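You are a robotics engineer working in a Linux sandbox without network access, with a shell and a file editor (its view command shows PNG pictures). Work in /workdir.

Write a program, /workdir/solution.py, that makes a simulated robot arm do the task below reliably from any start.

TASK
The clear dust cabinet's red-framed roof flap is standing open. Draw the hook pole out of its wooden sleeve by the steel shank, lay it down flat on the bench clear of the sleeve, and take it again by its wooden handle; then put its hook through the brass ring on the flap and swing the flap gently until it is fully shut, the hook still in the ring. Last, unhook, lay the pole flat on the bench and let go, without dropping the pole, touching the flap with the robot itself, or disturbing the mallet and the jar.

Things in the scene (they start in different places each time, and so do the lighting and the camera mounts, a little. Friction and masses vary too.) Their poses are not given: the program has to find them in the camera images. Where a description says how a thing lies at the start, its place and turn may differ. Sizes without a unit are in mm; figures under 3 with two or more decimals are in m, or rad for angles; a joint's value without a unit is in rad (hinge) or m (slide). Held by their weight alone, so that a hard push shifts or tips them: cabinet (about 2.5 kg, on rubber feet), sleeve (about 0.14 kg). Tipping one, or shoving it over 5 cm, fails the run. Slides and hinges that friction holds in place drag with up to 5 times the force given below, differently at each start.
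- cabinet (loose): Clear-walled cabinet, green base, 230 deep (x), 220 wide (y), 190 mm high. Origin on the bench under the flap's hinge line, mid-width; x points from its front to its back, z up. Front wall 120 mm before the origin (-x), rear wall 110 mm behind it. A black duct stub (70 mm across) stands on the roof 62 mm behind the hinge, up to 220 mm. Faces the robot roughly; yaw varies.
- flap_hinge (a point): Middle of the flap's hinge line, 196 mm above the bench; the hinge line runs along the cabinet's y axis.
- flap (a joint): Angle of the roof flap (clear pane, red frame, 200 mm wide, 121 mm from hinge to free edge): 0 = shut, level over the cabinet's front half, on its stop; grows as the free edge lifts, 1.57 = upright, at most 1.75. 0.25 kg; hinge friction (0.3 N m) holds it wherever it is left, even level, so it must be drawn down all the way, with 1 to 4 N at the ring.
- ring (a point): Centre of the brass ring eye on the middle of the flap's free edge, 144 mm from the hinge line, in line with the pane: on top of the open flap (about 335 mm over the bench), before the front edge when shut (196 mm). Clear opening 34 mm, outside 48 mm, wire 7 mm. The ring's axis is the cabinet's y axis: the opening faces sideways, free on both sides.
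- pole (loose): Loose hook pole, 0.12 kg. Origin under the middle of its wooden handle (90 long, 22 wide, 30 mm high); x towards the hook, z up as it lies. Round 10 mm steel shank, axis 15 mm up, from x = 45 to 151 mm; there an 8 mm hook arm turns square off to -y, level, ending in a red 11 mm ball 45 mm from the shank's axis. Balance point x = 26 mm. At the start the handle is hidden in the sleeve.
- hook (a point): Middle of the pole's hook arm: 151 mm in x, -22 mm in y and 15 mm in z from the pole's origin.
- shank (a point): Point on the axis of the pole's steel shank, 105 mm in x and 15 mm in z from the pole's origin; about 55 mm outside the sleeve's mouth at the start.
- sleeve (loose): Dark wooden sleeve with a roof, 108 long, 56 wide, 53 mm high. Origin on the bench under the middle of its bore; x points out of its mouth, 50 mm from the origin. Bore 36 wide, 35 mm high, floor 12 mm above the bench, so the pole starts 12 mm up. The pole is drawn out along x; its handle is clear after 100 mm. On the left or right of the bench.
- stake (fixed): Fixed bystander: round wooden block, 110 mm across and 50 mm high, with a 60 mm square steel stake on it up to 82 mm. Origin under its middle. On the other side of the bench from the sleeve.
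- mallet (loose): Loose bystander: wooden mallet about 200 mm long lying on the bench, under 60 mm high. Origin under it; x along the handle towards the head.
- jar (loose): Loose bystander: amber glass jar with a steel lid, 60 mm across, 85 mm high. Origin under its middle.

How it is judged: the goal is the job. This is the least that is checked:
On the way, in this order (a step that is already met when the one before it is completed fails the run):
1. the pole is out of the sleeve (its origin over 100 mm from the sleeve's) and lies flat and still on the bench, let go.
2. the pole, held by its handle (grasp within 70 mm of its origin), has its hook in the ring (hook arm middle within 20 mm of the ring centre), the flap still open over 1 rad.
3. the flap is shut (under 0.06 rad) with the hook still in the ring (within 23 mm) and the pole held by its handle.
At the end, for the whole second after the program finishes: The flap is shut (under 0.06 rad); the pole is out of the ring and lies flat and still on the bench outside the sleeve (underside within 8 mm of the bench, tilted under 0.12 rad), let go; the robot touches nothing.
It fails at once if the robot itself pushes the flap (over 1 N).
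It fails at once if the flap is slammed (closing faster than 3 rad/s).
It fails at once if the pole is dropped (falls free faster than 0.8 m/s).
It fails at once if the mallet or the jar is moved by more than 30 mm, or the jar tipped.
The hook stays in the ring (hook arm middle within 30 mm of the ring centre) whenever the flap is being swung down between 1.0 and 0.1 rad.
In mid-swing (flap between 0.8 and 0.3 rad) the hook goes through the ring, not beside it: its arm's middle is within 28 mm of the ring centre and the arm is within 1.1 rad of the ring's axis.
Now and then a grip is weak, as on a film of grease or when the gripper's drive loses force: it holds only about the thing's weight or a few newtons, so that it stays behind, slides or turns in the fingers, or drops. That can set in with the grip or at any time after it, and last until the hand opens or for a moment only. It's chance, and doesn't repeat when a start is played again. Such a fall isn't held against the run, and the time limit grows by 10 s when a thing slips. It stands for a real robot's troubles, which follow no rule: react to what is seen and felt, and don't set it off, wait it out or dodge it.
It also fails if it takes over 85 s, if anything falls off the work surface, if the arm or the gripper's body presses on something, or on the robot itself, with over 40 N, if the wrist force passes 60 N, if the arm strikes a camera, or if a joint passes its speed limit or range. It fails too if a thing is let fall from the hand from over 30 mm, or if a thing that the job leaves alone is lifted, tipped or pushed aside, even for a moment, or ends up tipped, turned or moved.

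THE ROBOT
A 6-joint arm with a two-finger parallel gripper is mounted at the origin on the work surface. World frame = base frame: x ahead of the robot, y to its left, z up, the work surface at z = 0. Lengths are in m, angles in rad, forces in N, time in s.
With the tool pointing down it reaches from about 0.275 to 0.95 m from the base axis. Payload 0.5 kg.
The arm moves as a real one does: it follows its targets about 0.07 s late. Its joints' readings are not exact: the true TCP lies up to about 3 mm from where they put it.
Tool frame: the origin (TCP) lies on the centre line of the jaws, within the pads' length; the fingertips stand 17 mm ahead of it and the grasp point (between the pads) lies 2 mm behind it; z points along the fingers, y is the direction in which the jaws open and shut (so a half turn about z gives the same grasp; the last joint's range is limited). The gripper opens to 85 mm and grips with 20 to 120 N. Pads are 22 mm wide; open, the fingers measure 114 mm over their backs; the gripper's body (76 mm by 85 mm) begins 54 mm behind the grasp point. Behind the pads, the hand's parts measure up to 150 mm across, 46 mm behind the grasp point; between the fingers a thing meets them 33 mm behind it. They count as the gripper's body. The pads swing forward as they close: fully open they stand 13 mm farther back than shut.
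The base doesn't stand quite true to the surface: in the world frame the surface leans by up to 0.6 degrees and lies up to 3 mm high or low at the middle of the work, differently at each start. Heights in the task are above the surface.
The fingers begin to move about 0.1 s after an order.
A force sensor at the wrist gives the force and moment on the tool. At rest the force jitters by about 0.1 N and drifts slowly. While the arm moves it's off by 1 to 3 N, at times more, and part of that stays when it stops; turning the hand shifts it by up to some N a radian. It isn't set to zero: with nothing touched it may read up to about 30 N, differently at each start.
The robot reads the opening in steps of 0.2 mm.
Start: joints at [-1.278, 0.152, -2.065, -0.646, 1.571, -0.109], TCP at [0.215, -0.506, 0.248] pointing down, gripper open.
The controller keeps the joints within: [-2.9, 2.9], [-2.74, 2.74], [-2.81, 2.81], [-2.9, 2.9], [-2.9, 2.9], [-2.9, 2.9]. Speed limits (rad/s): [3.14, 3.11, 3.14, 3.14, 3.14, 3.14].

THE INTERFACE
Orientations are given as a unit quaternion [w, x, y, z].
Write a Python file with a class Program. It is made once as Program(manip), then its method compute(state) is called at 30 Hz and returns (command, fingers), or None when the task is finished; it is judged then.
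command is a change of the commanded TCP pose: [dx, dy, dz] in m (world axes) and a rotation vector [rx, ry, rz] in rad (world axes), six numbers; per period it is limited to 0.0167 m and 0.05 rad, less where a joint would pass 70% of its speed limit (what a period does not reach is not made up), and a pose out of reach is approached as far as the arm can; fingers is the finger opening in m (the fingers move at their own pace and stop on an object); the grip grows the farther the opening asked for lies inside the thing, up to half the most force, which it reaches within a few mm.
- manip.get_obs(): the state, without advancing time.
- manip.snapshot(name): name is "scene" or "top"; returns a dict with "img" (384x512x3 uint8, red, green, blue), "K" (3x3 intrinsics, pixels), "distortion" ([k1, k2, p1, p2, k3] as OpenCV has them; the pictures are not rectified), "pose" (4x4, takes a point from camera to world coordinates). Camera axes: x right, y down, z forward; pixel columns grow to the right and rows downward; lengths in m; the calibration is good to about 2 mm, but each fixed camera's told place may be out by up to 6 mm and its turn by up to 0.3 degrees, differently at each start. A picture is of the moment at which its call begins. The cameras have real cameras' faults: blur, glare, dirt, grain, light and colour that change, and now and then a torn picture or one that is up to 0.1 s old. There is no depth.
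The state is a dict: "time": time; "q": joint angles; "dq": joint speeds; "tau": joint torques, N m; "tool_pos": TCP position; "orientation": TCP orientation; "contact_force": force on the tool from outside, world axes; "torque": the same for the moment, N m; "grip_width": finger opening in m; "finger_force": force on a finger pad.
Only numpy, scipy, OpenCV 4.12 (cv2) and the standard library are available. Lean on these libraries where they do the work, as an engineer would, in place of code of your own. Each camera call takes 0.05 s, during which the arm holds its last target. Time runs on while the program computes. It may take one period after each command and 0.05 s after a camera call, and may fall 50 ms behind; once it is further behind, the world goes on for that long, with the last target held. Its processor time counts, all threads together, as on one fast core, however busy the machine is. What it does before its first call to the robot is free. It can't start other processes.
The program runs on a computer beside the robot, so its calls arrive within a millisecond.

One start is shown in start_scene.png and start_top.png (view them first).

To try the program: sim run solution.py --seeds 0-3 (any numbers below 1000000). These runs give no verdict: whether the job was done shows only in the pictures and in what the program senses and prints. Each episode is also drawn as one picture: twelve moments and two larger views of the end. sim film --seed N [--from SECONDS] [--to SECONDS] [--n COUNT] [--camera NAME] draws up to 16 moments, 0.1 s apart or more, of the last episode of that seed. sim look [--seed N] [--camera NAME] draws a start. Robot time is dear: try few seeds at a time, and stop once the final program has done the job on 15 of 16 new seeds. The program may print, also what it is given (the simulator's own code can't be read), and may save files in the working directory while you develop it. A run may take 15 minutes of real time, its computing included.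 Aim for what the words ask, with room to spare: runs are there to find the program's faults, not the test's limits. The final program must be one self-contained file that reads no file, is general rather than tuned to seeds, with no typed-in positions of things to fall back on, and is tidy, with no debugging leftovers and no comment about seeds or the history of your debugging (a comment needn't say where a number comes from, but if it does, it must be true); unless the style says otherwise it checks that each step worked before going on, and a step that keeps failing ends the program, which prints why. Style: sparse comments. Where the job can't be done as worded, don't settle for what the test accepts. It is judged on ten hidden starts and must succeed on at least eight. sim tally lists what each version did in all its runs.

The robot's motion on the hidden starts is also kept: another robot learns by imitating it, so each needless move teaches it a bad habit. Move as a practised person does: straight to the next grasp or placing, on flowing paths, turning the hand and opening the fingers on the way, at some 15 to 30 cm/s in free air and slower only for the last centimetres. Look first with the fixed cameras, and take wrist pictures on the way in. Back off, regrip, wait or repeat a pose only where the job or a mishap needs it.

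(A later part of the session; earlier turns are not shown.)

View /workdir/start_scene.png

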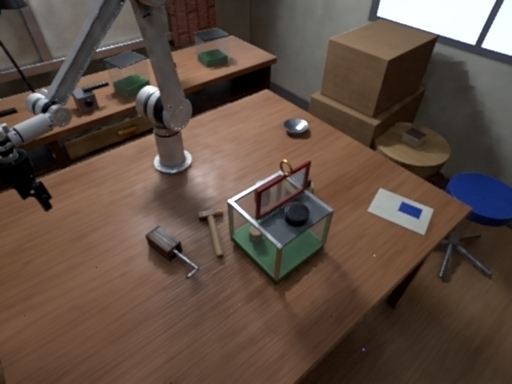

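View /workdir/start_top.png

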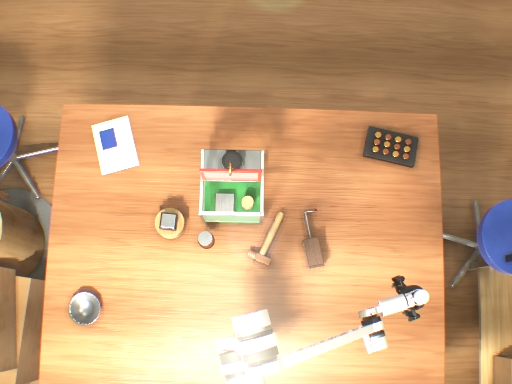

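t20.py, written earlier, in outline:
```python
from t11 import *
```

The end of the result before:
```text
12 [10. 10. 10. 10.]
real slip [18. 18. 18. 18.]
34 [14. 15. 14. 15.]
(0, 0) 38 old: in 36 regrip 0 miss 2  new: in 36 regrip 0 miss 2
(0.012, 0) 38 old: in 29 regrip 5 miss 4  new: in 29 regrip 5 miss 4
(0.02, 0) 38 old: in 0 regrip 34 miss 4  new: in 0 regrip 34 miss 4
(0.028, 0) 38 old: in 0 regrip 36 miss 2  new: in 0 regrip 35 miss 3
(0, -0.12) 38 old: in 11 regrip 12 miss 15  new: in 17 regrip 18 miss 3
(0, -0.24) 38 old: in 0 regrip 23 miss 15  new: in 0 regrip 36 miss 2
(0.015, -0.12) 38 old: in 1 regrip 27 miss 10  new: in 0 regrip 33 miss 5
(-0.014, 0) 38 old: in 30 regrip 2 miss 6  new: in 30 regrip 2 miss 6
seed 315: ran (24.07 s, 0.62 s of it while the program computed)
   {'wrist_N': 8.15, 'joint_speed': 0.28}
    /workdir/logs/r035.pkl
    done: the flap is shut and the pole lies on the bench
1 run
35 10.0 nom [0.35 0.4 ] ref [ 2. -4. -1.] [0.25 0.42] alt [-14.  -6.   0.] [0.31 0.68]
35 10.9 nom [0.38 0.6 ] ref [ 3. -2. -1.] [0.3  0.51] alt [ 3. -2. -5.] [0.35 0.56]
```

```bash
cd /workdir && cat > t32.py <<'E'
from t20 import *
import io,contextlib
xs=sorted((v['cabinet'][0,3],k) for k,v in P.items()); print(np.array([x for x,k in xs[:10]]))
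for dx in(0,-.02,-.04):
  lo=[];imp=0
  for x,k in xs[:14]:
    p=Program(None); vars(p).update(P[k]); p.cabinet=frame((dx,0,0))@p.cabinet
    gap,grasp,path,spot,sw=p.plan_draw(); G=frame(HANDLE_GRASP,(0,LEAN,0)); h=to_pose(spot@G); p.grip=inv(G)
    room=min(clearance(p.at_ring(a,offset=(-.009,0,-.009)),p.laden(p.grip),[])[0,0] for a in np.arange(-.12,1.6,.05)); p.angle=0
    try: c=route([p.at_ring(0,.042),p.at_ring(0,.07,back=.03),*p.past_ring(h)],[raised(h,.13),raised(h,.02)],p.laden(p.grip),p.all_solids()); g=clearance(c,p.laden(p.grip),p.solids()); r=(g[:,0].min(),g[10:,1:].min())
    except Impasse: r=(-1,-1)
    lo.append((room,*r))
  print(dx); print(np.array(lo).T)
E
export OMP_NUM_THREADS=1 OPENBLAS_NUM_THREADS=1; python t32.py
python - <<'E'
import cv2,numpy as np,glob
fs=['/workdir/pics/film_107_%d.png'%k for k in(314,316,317,319)]+[sorted(glob.glob('/workdir/pics/film_1??_315.png'))[-1]]+['/workdir/pics/film_94_%d.png'%k for k in(301,302,303)]
t=[]
for f in fs:
    im=cv2.imread(f)[675:]; im=cv2.resize(im,None,fx=.75,fy=.75,interpolation=cv2.INTER_AREA); cv2.putText(im,f[-7:-4],(10,50),0,1,(255,255,255),2); t.append(im)
cv2.imwrite('/workdir/pics/m.png',np.vstack([np.hstack(t[i:i+2]) for i in range(0,8,2)]))
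E
```

View /workdir/pics/m.png

```text
[0.593 0.595 0.595 0.614 0.615 0.618 0.621 0.621 0.626 0.63 ]
0
[[0.047 0.049 0.049 0.093 0.064 0.074 0.068 0.122 0.071 0.115 0.104 0.104 0.103 0.111]
 [0.041 0.039 0.039 0.046 0.027 0.025 0.026 0.064 0.084 0.072 0.138 0.138 0.137 0.143]
 [0.016 0.024 0.024 0.026 0.026 0.026 0.026 0.026 0.014 0.026 0.026 0.026 0.033 0.038]]
-0.02
[[0.029 0.031 0.031 0.075 0.045 0.056 0.049 0.105 0.053 0.098 0.085 0.085 0.085 0.092]
 [0.025 0.023 0.023 0.031 0.012 0.018 0.011 0.067 0.066 0.054 0.121 0.121 0.12  0.125]
 [0.014 0.023 0.023 0.026 0.026 0.013 0.026 0.026 0.022 0.026 0.022 0.022 0.03  0.037]]
-0.04
[[ 0.011  0.014  0.014  0.058  0.027  0.038  0.031  0.088  0.034  0.082  0.067  0.067  0.066  0.073]
 [ 0.01   0.006  0.006  0.017  0.     0.004 -1.     0.066  0.05   0.041  0.103  0.103  0.102  0.107]
 [ 0.013  0.03   0.03   0.024  0.026  0.019 -1.     0.026  0.02   0.026  0.019  0.019  0.028  0.036]]
```

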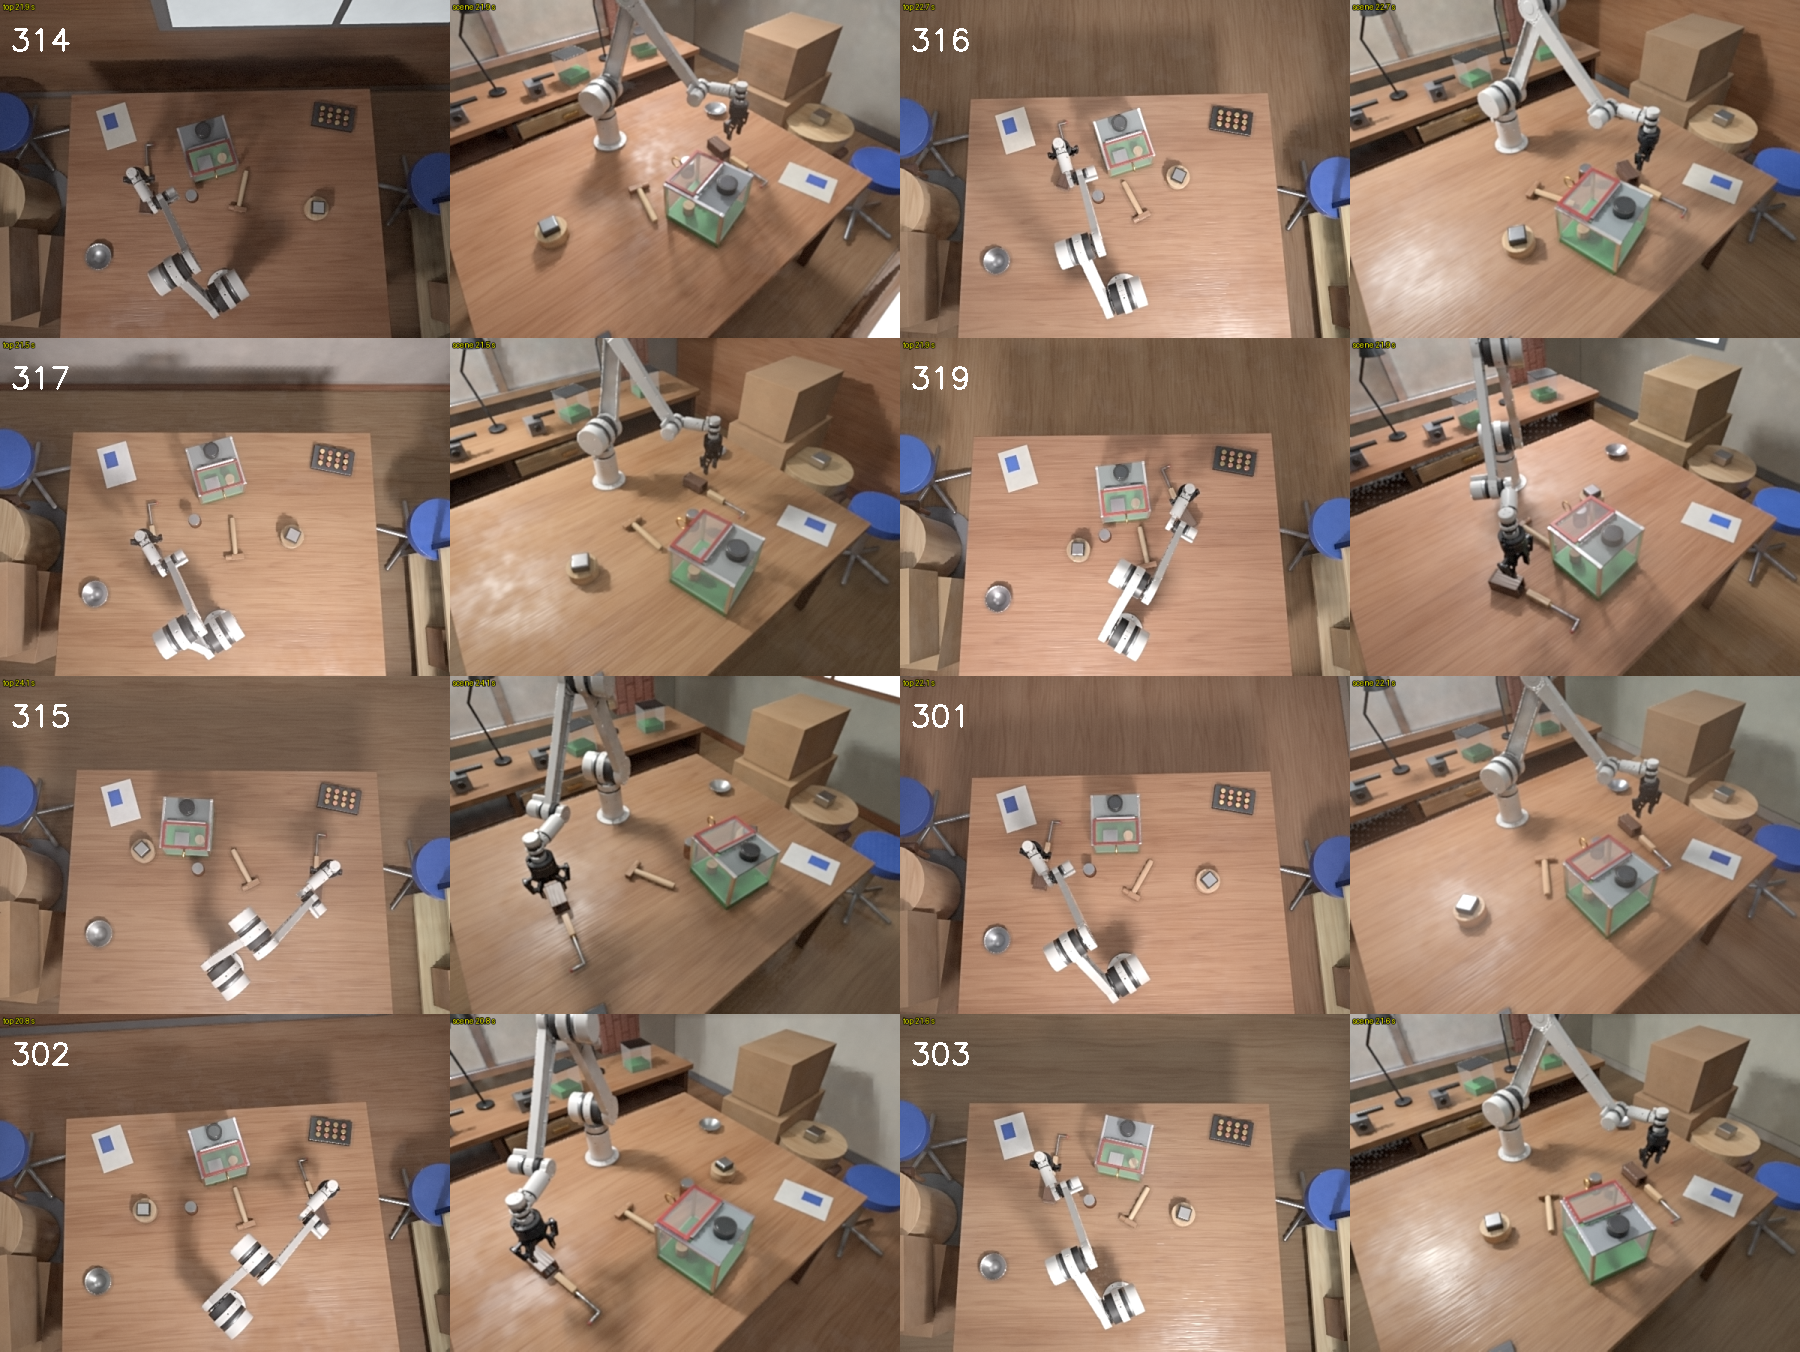

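```bash
cd /workdir && sed -n 250,330p solution.py; sed -n 385,410p solution.py; sed -n 578,640p solution.py; sed -n 778,815p solution.py; tail -32 solution.py
```

```text


# ------------------------------------------------------------------ paths and clearance
# The hand's frame is the tool's turned z up. On paths a hand pose is (x, y, z, yaw, pitch, roll).

FLIP = np.diag([1.0, -1, -1])
POLE_BALLS = np.array([(x, 0, 0.015, 0.014) for x in (-0.035, -0.012, 0.012, 0.035)]
                      + [(x, 0, 0.015, 0.006) for x in (0.07, 0.09, 0.11, 0.13, 0.151)]
                      + [(0.151, y, 0.015, 0.006) for y in (-0.022, -0.045)])

HAND, WRIST_LINK, FOREARM, UPPER_ARM, SIDE_STEP, SHOULDER_Z = 0.1963, 0.1536, 0.4097, 0.4367, 0.06, 0.2596
# Measured from joint 4: along the wrist link, to the left, up the forearm; then the radius.
ARM_BALLS = np.array([(x, 0, 0, 0.033) for x in (0, 0.04, 0.08, 0.12)]
                     + [(0, y, 0, 0.036) for y in (-0.03, -0.06, -0.085)] + [(0, -0.085, 0.04, 0.03)]
                     + [(0, -0.045, z, 0.035) for z in (0.05, 0.1, 0.15, 0.22)])


def hand_balls(opening):
    side = [(opening / 2 + 0.007, -0.005, 0.012), (opening / 2 + 0.012, 0.022, 0.015),
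            (0.048 + 0.1 * opening, 0.062, 0.019), (0.04, 0.085, 0.022)]
    column = [(0, 0, z, 0.047) for z in (0.1, 0.14, 0.18, 0.22)]
    return np.array([(0, s * y, z, r) for y, z, r in side for s in (1, -1)] + column)


def to_pose(T):
    yaw, pitch, roll = Rotation.from_matrix(T[:3, :3]).as_euler("ZYX")
    radial = np.arctan2(T[1, 3], T[0, 3])
    twist = np.clip((yaw - radial + np.pi) % (2 * np.pi) - np.pi, -2.7, 2.7)
    return np.r_[T[:3, 3], radial + twist, pitch, roll]


def to_frame(pose):
    return frame(pose[:3], Rotation.from_euler("ZYX", pose[3:]).as_rotvec())


def raised(pose, height):
    return pose + np.eye(6)[2] * height


def solid(T, centre, half, rounding=0.0):
    """An obstacle: a box whose upright sides are grown by `rounding`."""
    return inv(T @ frame(centre)), np.array(half), rounding


def arm(wrist, up):
    """The centres of the arm's balls, and how far joint 4 is from both ends of the elbow's range."""
    turn = np.arctan2(wrist[:, 1], wrist[:, 0]) - np.arcsin(SIDE_STEP / np.maximum(np.hypot(*wrist[:, :2].T), 0.1))
    out, left = (np.c_[np.cos(a), np.sin(a), 0 * a] for a in (turn, turn + np.pi / 2))
    link = np.cross(left, up)
    link /= np.linalg.norm(link, axis=1, keepdims=True)
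    joint = wrist - WRIST_LINK * link
    ahead, above = (joint * out).sum(1), joint[:, 2] - SHOULDER_Z
    span = np.hypot(ahead, above)
    corner = np.arccos(np.clip((FOREARM ** 2 + span ** 2 - UPPER_ARM ** 2) / (2 * FOREARM * span), -1, 1))
    rise = (corner - np.arctan2(above, ahead))[:, None]
    forearm = np.sin(rise) * (0, 0, 1) - np.cos(rise) * out
    centres = joint[:, None] + ARM_BALLS[:, :3] @ np.stack([link, left, forearm], axis=1)
    return centres, np.minimum(span - 0.145, 0.83 - span)


def clearance(poses, balls, solids):
    """For each hand pose: the room left to the elbow, then each solid's gap to the arm and the hand's balls."""
    poses = np.atleast_2d(poses)
    R = Rotation.from_euler("ZYX", poses[:, 3:]).as_matrix()
    centres, elbow_room = arm(poses[:, :3] + HAND * R[:, :, 2], R[:, :, 2])
    points = np.concatenate([balls[:, :3] @ R.transpose(0, 2, 1) + poses[:, None, :3], centres], axis=1)
    radii, gaps = np.r_[balls[:, 3], ARM_BALLS[:, 3]], [elbow_room]
    for T, half, rounding in solids:
        d = np.abs(apply(T, points)) - half
        side = np.linalg.norm(np.maximum(d[..., :2], 0), axis=2) + np.minimum(d[..., :2].max(2), 0) - rounding
        dist = np.hypot(np.maximum(side, 0), np.maximum(d[..., 2], 0)) + np.minimum(np.maximum(side, d[..., 2]), 0)
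        gaps.append((dist - radii).min(1))
    return np.transpose(gaps)


def arc_length(path):
    return np.r_[0, np.cumsum(np.linalg.norm(np.diff(path, axis=0) * (1, 1, 1, 0.2, 0.2, 0.2), axis=1) + 1e-9)]


def resample(path, along, at):
    return np.column_stack([np.interp(at, along, column) for column in path.T])
                          gap[-1] + 0.2 * np.maximum(s[-1] - s - in_length, 0))
        spare = (gap - np.minimum(0.03, ends - 0.003)).min()
        if spare >= 0:
            return path
        best = max(best, (spare, path, gap.min() > min(0, gap[0] - 0.002)), key=lambda c: c[0])
    if strict and not best[2]:
        raise Impasse("there is no clear way for the hand")
    return best[1]


# ------------------------------------------------------------------ the job

AIR_SPEED = 0.3
SHANK_OPENING, HANDLE_OPENING = 0.048, 0.054
SHANK_GRASPS = [frame((along, 0, 0.021 + 0.009 * lean), (0, lean, 0))
                for along, lean in ((0.085, 0), (0.11, 0), (0.085, 0.2), (0.085, 0.35), (0.118, 0.35))]
HANDLE_GRASP = np.array([0.031, 0, 0.025])
LEAN = 0.3          # the hand leans over the shank, so that the pole rides nose up under an upright hand
DRAW = 0.125
RING_PLAY = 0.013
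STANDOFF = 0.052
# The angle that the pictures may show for a shut flap, by (its stop was felt, it would move no further).
SHUT = {(False, False): 0.02, (False, True): 0.035, (True, False): 0.045, (True, True): 0.1}
REOPENED = 0.045
FIRM_PULL = 6.0     # a weak grip would slip before it gave this force
TRIES = 5
        return fit([(view, FLAP) for view in views],
                   lambda x: [view.cam @ self.cabinet @ hinged(x[0]) for view in views], [angle], [0.1], (2.5, 1.5))[0]

    def find_flap(self, views):
        moved = fit([(view, CABINET) for view in views],
                    lambda x: [view.cam @ self.cabinet @ flat(*x) for view in views],
                    (0, 0, 0), (0.01, 0.01, 0.05), (5, 3, 1.5))
        if np.hypot(*moved[:2]) > 0.003:
            self.cabinet = self.cabinet @ flat(*moved)
        self.angle = self.flap_angle(views)
        if self.angle < 0.2:
            # Letting each picture shift makes the flap's own hinge side the reference for small angles.
            self.angle = fit([(view, WHOLE_FLAP) for view in views],
                             lambda x: [frame((*shift, 0)) @ view.cam @ self.cabinet @ hinged(x[0])
                                        for view, shift in zip(views, x[1:].reshape(-1, 2))],
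                             [self.angle, 0, 0, 0, 0], [0.1] + 4 * [0.0013], (2.5, 2, 1.5))[0]

    def find_pole_in_hand(self, views):
        """The grip as the pictures show it, and how far that puts the hook from where it should be."""
        hand = self.hand()

        def rate(grip, reach=1.5):
            """For each view: both the shank and the hook must show, each as steel or as new in the picture."""
            return np.sqrt([np.prod([max(view.score(model, hand @ grip, reach) for model in part)
                                     for part in HELD_POLE]) for view in views])

        def refine(grip):
            x = fit([(view, np.vstack(sum(HELD_POLE, ()))) for view in views],
                    lambda x: [view.cam @ hand @ frame(x[:3], x[3:]) @ grip for view in views],
                    np.zeros(6), (0.004, 0.002, 0.003, 0.005, 0.02, 0.005), (4, 3, 2, 1.5))
            return frame(x[:3], x[3:]) @ grip

        grip = refine(self.grip)
        seen = rate(grip)
        if seen[0] < 0.3 or seen.mean() < 0.42:
            slips = [frame(r=(0, turn, 0)) @ self.grip @ frame((slide, 0, -sink)) for turn, slide, sink in
                     itertools.product(np.arange(-0.32, 0.33, 0.08), np.arange(-0.03, 0.021, 0.01), (0, 0.012))]
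            slips.sort(key=lambda slip: -rate(slip, 3).prod())
            slipped = max(map(refine, slips[:3]), key=lambda slip: rate(slip).prod())
            gain = rate(slipped) - seen
            if (gain.mean() > 0.08 and (seen + gain).mean() > 0.35) or (gain[0] > 0.14 and gain[1] > -0.05):
                grip = slipped
            elif seen.mean() < 0.27:
                grip = self.grip
        return grip, apply(grip, HOOK) - apply(self.grip, HOOK)

    def infer_slip(self):
        """Turn and slide the pole in the fingers as far as it takes for its hook to be within the ring."""
        flap, hook = inv(self.hand()) @ self.cabinet @ hinged(max(self.angle, 0)), apply(self.grip, HOOK)
        off = (apply(inv(flap), hook) - RING) * (1, 0, 1)
        excess = max(np.linalg.norm(off) - RING_PLAY - 0.002, 0)
        (x0, _, z0), (x1, _, z1) = hook, hook - flap[:3, :3] @ off * excess / np.linalg.norm(off)
        turn, slide = np.arctan2(z0, x0) - np.arctan2(z1, x1), np.hypot(x1, z1) - np.hypot(x0, z0)
        self.grip = frame(r=(0, turn, 0)) @ self.grip @ frame((slide, 0, 0))
        return excess

    def find_pole(self, views):
        """Find the pole where it was let go or, failing that, anywhere on the bench; False if it is not seen."""
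        def refine(pole, tilt=0.003):
            x = fit([(view, np.vstack(POLE)) for view in views],
                    lambda x: [view.cam @ pole @ frame(x[:3], x[3:]) for view in views],
                    np.zeros(6), (0.01, 0.006, 0.001, 0.003, tilt, 0.05), (5, 3, 2, 1.5))
            pole = pole @ frame(x[:3], x[3:])
        if (yield from self.follow(timed(path, AIR_SPEED), lambda: self.slack() or hit())):
            raise Mishap("the grip gave way" if self.slack() else "struck something on the way to the ring")
        yield from self.check_grip()
        self.tare()
        corners = [self.at_ring(self.angle, aside) for aside in (STANDOFF, 0.02, 0)]
        hit = self.pushed(4.5)
        self.hooked = True
        if (yield from self.move(corners, 0.08, lambda: self.slack() or hit())):
            raise Mishap("the hook did not pass into the ring")

    def check_grip(self):
        """A shadow can pass for the pole, so a slip must show in a second place, and not as before a regrip."""
        yield from self.hold(0.1)
        grip, slip = self.find_pole_in_hand(self.look(2))
        if np.linalg.norm(slip) > 0.011:
            yield from self.move([self.at_ring(self.angle, STANDOFF, back=0.075)], 0.15)
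            yield from self.hold(0.1)
            grip, slip = self.find_pole_in_hand(self.look(2))
        if np.linalg.norm(slip) < 0.008 or all(np.linalg.norm(slip - earlier) > 0.006 for earlier in self.slips):
            self.grip = grip
            self.slips.append(slip)
            if np.linalg.norm(slip) > 0.016:
                raise Mishap("the pole has slipped in the fingers")
        yield self.step(self.pose)

    def pull(self):
        """Draw the ring round its arc; returns how that ended: "stop", "end" or "slip".

        A stiff flap is pulled as nearly along the pole as the ring allows, so that the pole
        does not turn in the fingers and the cabinet is held down rather than tipped."""
        start, trim, pulls, moments = self.angle, 0.0, [], []
        arc = np.zeros((2, 6))
        arc[1, 0] = (start + 0.12) * 0.144 + RING_PLAY
        check = start - 0.19
        drift = self.pose - self.at_ring(start)
        for way in timed(arc, 0.1, last=[(0.025, 0.03)])[:, 0]:
            angle = start - max(way - RING_PLAY, 0) / 0.144
            outward, _, against = (self.force() - self.unloaded[0]) @ (self.cabinet @ hinged(angle))[:3, :3]
            self.find_flap(views)
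            if self.angle > self.seen_shut + REOPENED:
                raise Mishap("the flap has come open again")
            if not (self.find_pole(views) or self.find_pole(self.look(4))):
                raise Mishap("the pole is not seen lying on the bench")

    def run(self):
        self.pose = to_pose(self.hand())
        for count in (3, 3, 2, 6, 2, 8):
            try:
                self.survey(self.look(count))
                break
            except Mishap as mishap:
                print(mishap)
        else:
            print("giving up: the pictures do not show enough")
            return
        for attempt in range(TRIES + 1):
            try:
                if attempt:
                    yield from self.recover()
                if attempt == TRIES and not self.shut:
                    break
                yield from self.job()
                print("done: the flap is shut and the pole lies on the bench")
                return
            except Mishap as mishap:
                print(f"{self.state['time']:.1f} s: {mishap}")
            except Impasse as impasse:
                print(f"giving up: {impasse}")
                return
        print("giving up: the steps keep failing")
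```

```bash
cd /workdir && python - <<'E'
import re
s=open('solution.py').read()
for n in re.findall(r'def (\w+)',s)+re.findall(r'^([A-Z_]+) =',s,re.M):
    if len(re.findall(r'\b'+n+r'\b',s))<2: print('unused',n)
a='''def to_frame(pose):
    return frame(pose[:3], Rotation.from_euler("ZYX", pose[3:]).as_rotvec())


'''
if s.count('to_frame')==1: s=s.replace(a,'')
open('solution.py','w').write(s)
E
sim run solution.py --seeds 400-405 | grep -v drawn
```

```text
unused to_frame
unused compute
seed 400: ran (21.99 s, 0.61 s of it while the program computed)
  peaks (forces smoothed over 0.04 s; joint_speed as a share of its limit): {'wrist_N': 8.02, 'joint_speed': 0.32}
  printed:
    done: the flap is shut and the pole lies on the bench
seed 401: ran (23.06 s, 0.44 s of it while the program computed)
  peaks (forces smoothed over 0.04 s; joint_speed as a share of its limit): {'wrist_N': 11.87, 'joint_speed': 0.34}
  printed:
    done: the flap is shut and the pole lies on the bench
seed 402: ran (22.72 s, 0.53 s of it while the program computed)
  peaks (forces smoothed over 0.04 s; joint_speed as a share of its limit): {'wrist_N': 9.99, 'joint_speed': 0.32}
  printed:
    done: the flap is shut and the pole lies on the bench
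seed 403: ran (22.28 s, 0.42 s of it while the program computed)
  peaks (forces smoothed over 0.04 s; joint_speed as a share of its limit): {'wrist_N': 10.56, 'joint_speed': 0.31}
  printed:
    done: the flap is shut and the pole lies on the bench
seed 404: ran (25.16 s, 0.47 s of it while the program computed)
  peaks (forces smoothed over 0.04 s; joint_speed as a share of its limit): {'wrist_N': 8.46, 'joint_speed': 0.35}
  printed:
    7.0 s: the grip gave way
    done: the flap is shut and the pole lies on the bench
seed 405: ran (21.54 s, 0.42 s of it while the program computed)
  peaks (forces smoothed over 0.04 s; joint_speed as a share of its limit): {'wrist_N': 9.23, 'joint_speed': 0.32}
  printed:
    done: the flap is shut and the pole lies on the bench
6 run
```

```bash
cd /workdir && cat > ends.py <<'E'
import cv2,numpy as np,glob,sys
t=[]
for k in sys.argv[1:]:
    f=sorted(glob.glob('/workdir/pics/film_1??_%s.png'%k))[-1]; im=cv2.imread(f)
    mid=np.vstack([im[225:450,600:900],im[225:450,900:1200]])
    im=np.hstack([mid,im[675:,70:530],im[675:,680:1160]]); im=cv2.resize(im,None,fx=.78,fy=.78,interpolation=cv2.INTER_AREA); cv2.putText(im,k,(250,40),0,1,(255,255,255),2); t.append(im)
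if len(t)%2: t.append(0*t[0])
cv2.imwrite('/workdir/pics/m.png',np.vstack([np.hstack(t[i:i+2]) for i in range(0,len(t),2)]))
E
python ends.py 400 401 402 403 404 405
```

View /workdir/pics/m.png

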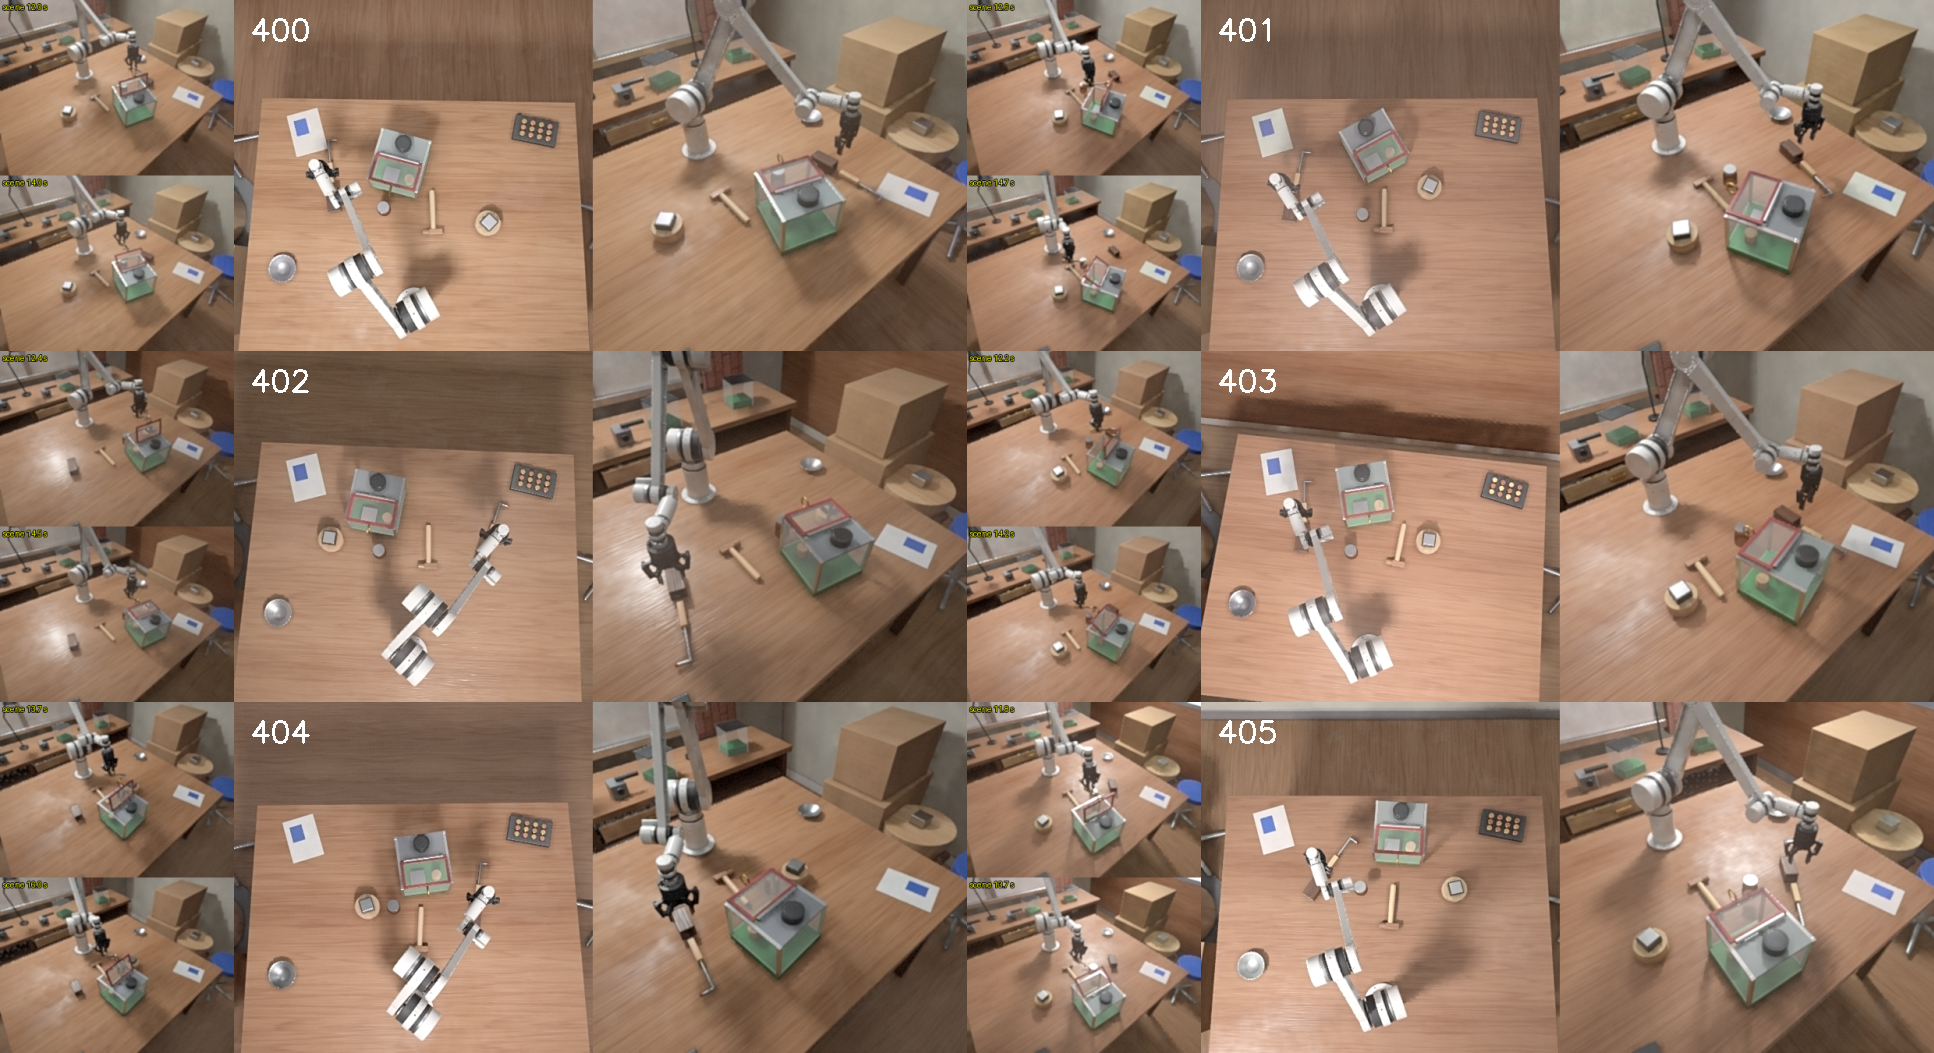

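```bash
cd /workdir && sim run solution.py --seeds 406-410 | grep -v drawn; python ends.py 406 407 408 409 410
```

View /workdir/pics/m.png

```text
seed 406: ran (22.97 s, 0.44 s of it while the program computed)
  peaks (forces smoothed over 0.04 s; joint_speed as a share of its limit): {'wrist_N': 6.13, 'joint_speed': 0.35}
  printed:
    done: the flap is shut and the pole lies on the bench
seed 407: ran (21.17 s, 0.4 s of it while the program computed)
  peaks (forces smoothed over 0.04 s; joint_speed as a share of its limit): {'wrist_N': 12.75, 'joint_speed': 0.39}
  printed:
    done: the flap is shut and the pole lies on the bench
seed 408: ran (21.45 s, 0.6 s of it while the program computed)
  peaks (forces smoothed over 0.04 s; joint_speed as a share of its limit): {'wrist_N': 10.94, 'joint_speed': 0.29}
  printed:
    done: the flap is shut and the pole lies on the bench
seed 409: ran (22.62 s, 0.88 s of it while the program computed)
  peaks (forces smoothed over 0.04 s; joint_speed as a share of its limit): {'wrist_N': 10.89, 'joint_speed': 0.38}
  printed:
    done: the flap is shut and the pole lies on the bench
seed 410: ran (21.8 s, 0.85 s of it while the program computed)
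  peaks (forces smoothed over 0.04 s; joint_speed as a share of its limit): {'wrist_N': 13.1, 'joint_speed': 0.27}
  printed:
    done: the flap is shut and the pole lies on the bench
5 run
```

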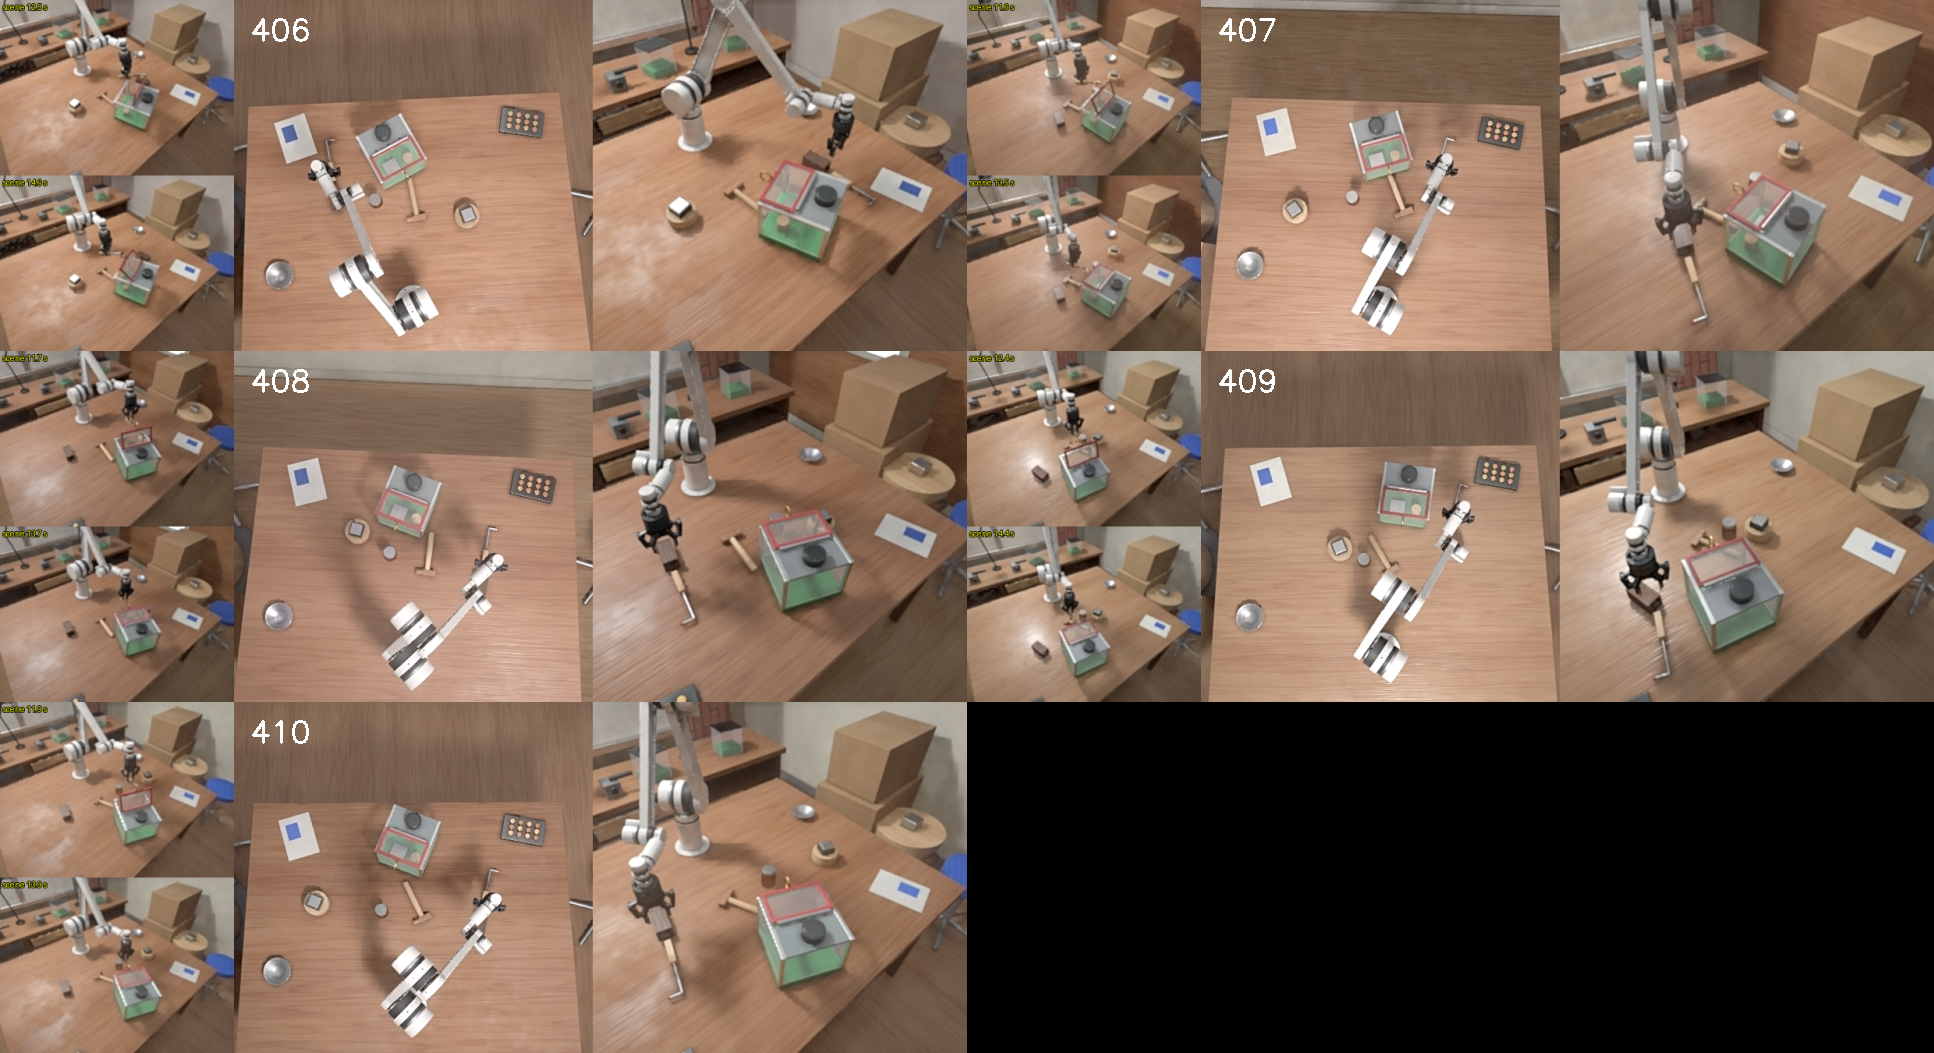

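```bash
cd /workdir && sim run solution.py --seeds 411-415 | grep -v drawn; python ends.py 411 412 413 414 415; sim tally | tail -6
```

View /workdir/pics/m.png

```text
seed 411: ran (21.53 s, 0.42 s of it while the program computed)
  peaks (forces smoothed over 0.04 s; joint_speed as a share of its limit): {'wrist_N': 9.91, 'joint_speed': 0.4}
  printed:
    done: the flap is shut and the pole lies on the bench
seed 412: ran (22.02 s, 0.5 s of it while the program computed)
  peaks (forces smoothed over 0.04 s; joint_speed as a share of its limit): {'wrist_N': 11.62, 'joint_speed': 0.3}
  printed:
    done: the flap is shut and the pole lies on the bench
seed 413: ran (22.3 s, 0.4 s of it while the program computed)
  peaks (forces smoothed over 0.04 s; joint_speed as a share of its limit): {'wrist_N': 11.77, 'joint_speed': 0.33}
  printed:
    done: the flap is shut and the pole lies on the bench
seed 414: ran (21.67 s, 0.51 s of it while the program computed)
  peaks (forces smoothed over 0.04 s; joint_speed as a share of its limit): {'wrist_N': 12.64, 'joint_speed': 0.29}
  printed:
    done: the flap is shut and the pole lies on the bench
seed 415: ran (21.72 s, 0.34 s of it while the program computed)
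  peaks (forces smoothed over 0.04 s; joint_speed as a share of its limit): {'wrist_N': 6.91, 'joint_speed': 0.29}
  printed:
    done: the flap is shut and the pole lies on the bench
5 run
version 15, solution.py: 4 runs, on seeds 300-303; peak wrist force 10 N, highest fall 0 mm, largest shift of a thing to be left alone 0 mm
version 16, dbg.py: 1 runs, on seeds 300; peak wrist force 15 N, highest fall 0 mm, largest shift of a thing to be left alone 0 mm
version 17, solution.py: 11 runs, on seeds 300,310-319; peak wrist force 16 N, highest fall 2 mm, largest shift of a thing to be left alone 0 mm
version 18, dbg.py: 1 runs, on seeds 315; peak wrist force 9 N, highest fall 0 mm, largest shift of a thing to be left alone 0 mm
version 19, dbg.py: 1 runs, on seeds 315; peak wrist force 8 N, highest fall 0 mm, largest shift of a thing to be left alone 0 mm
version 20, solution.py as it stands: 16 runs, on seeds 400-415; peak wrist force 13 N, highest fall 0 mm, largest shift of a thing to be left alone 0 mm
```

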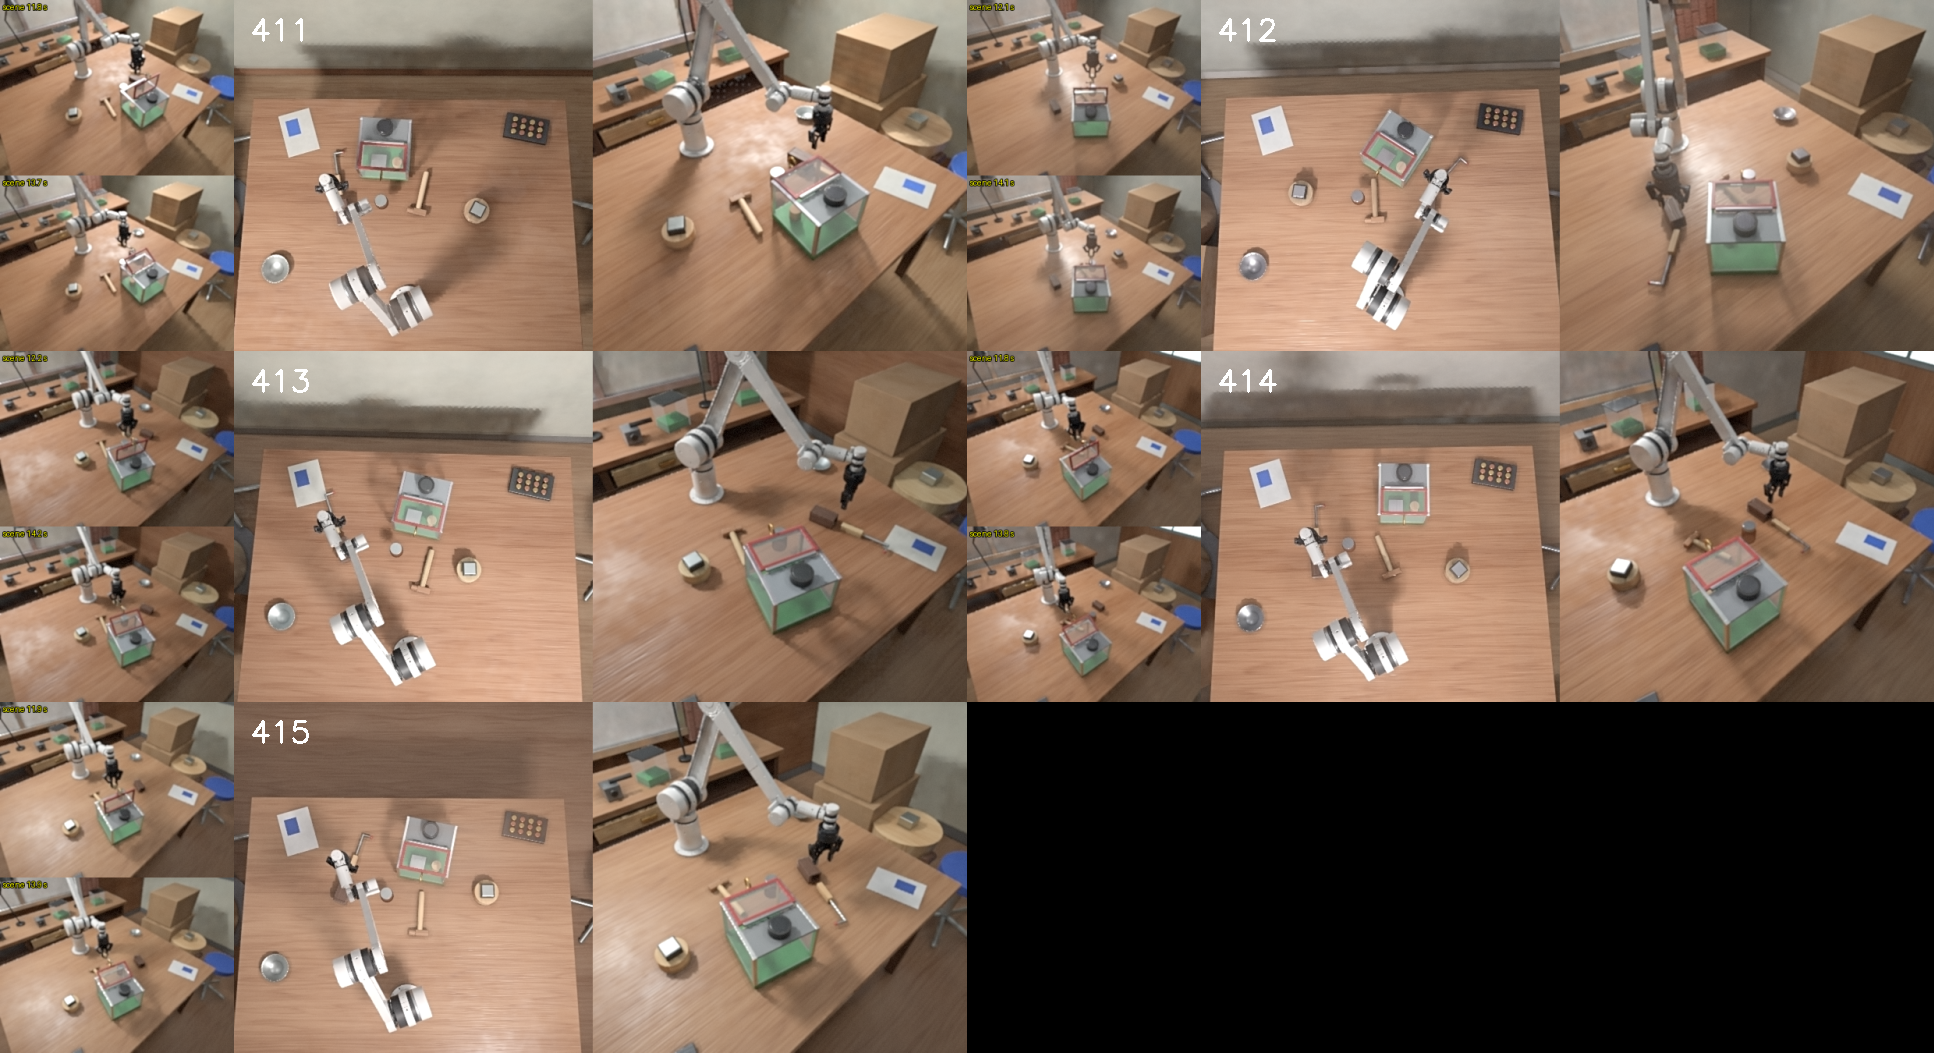

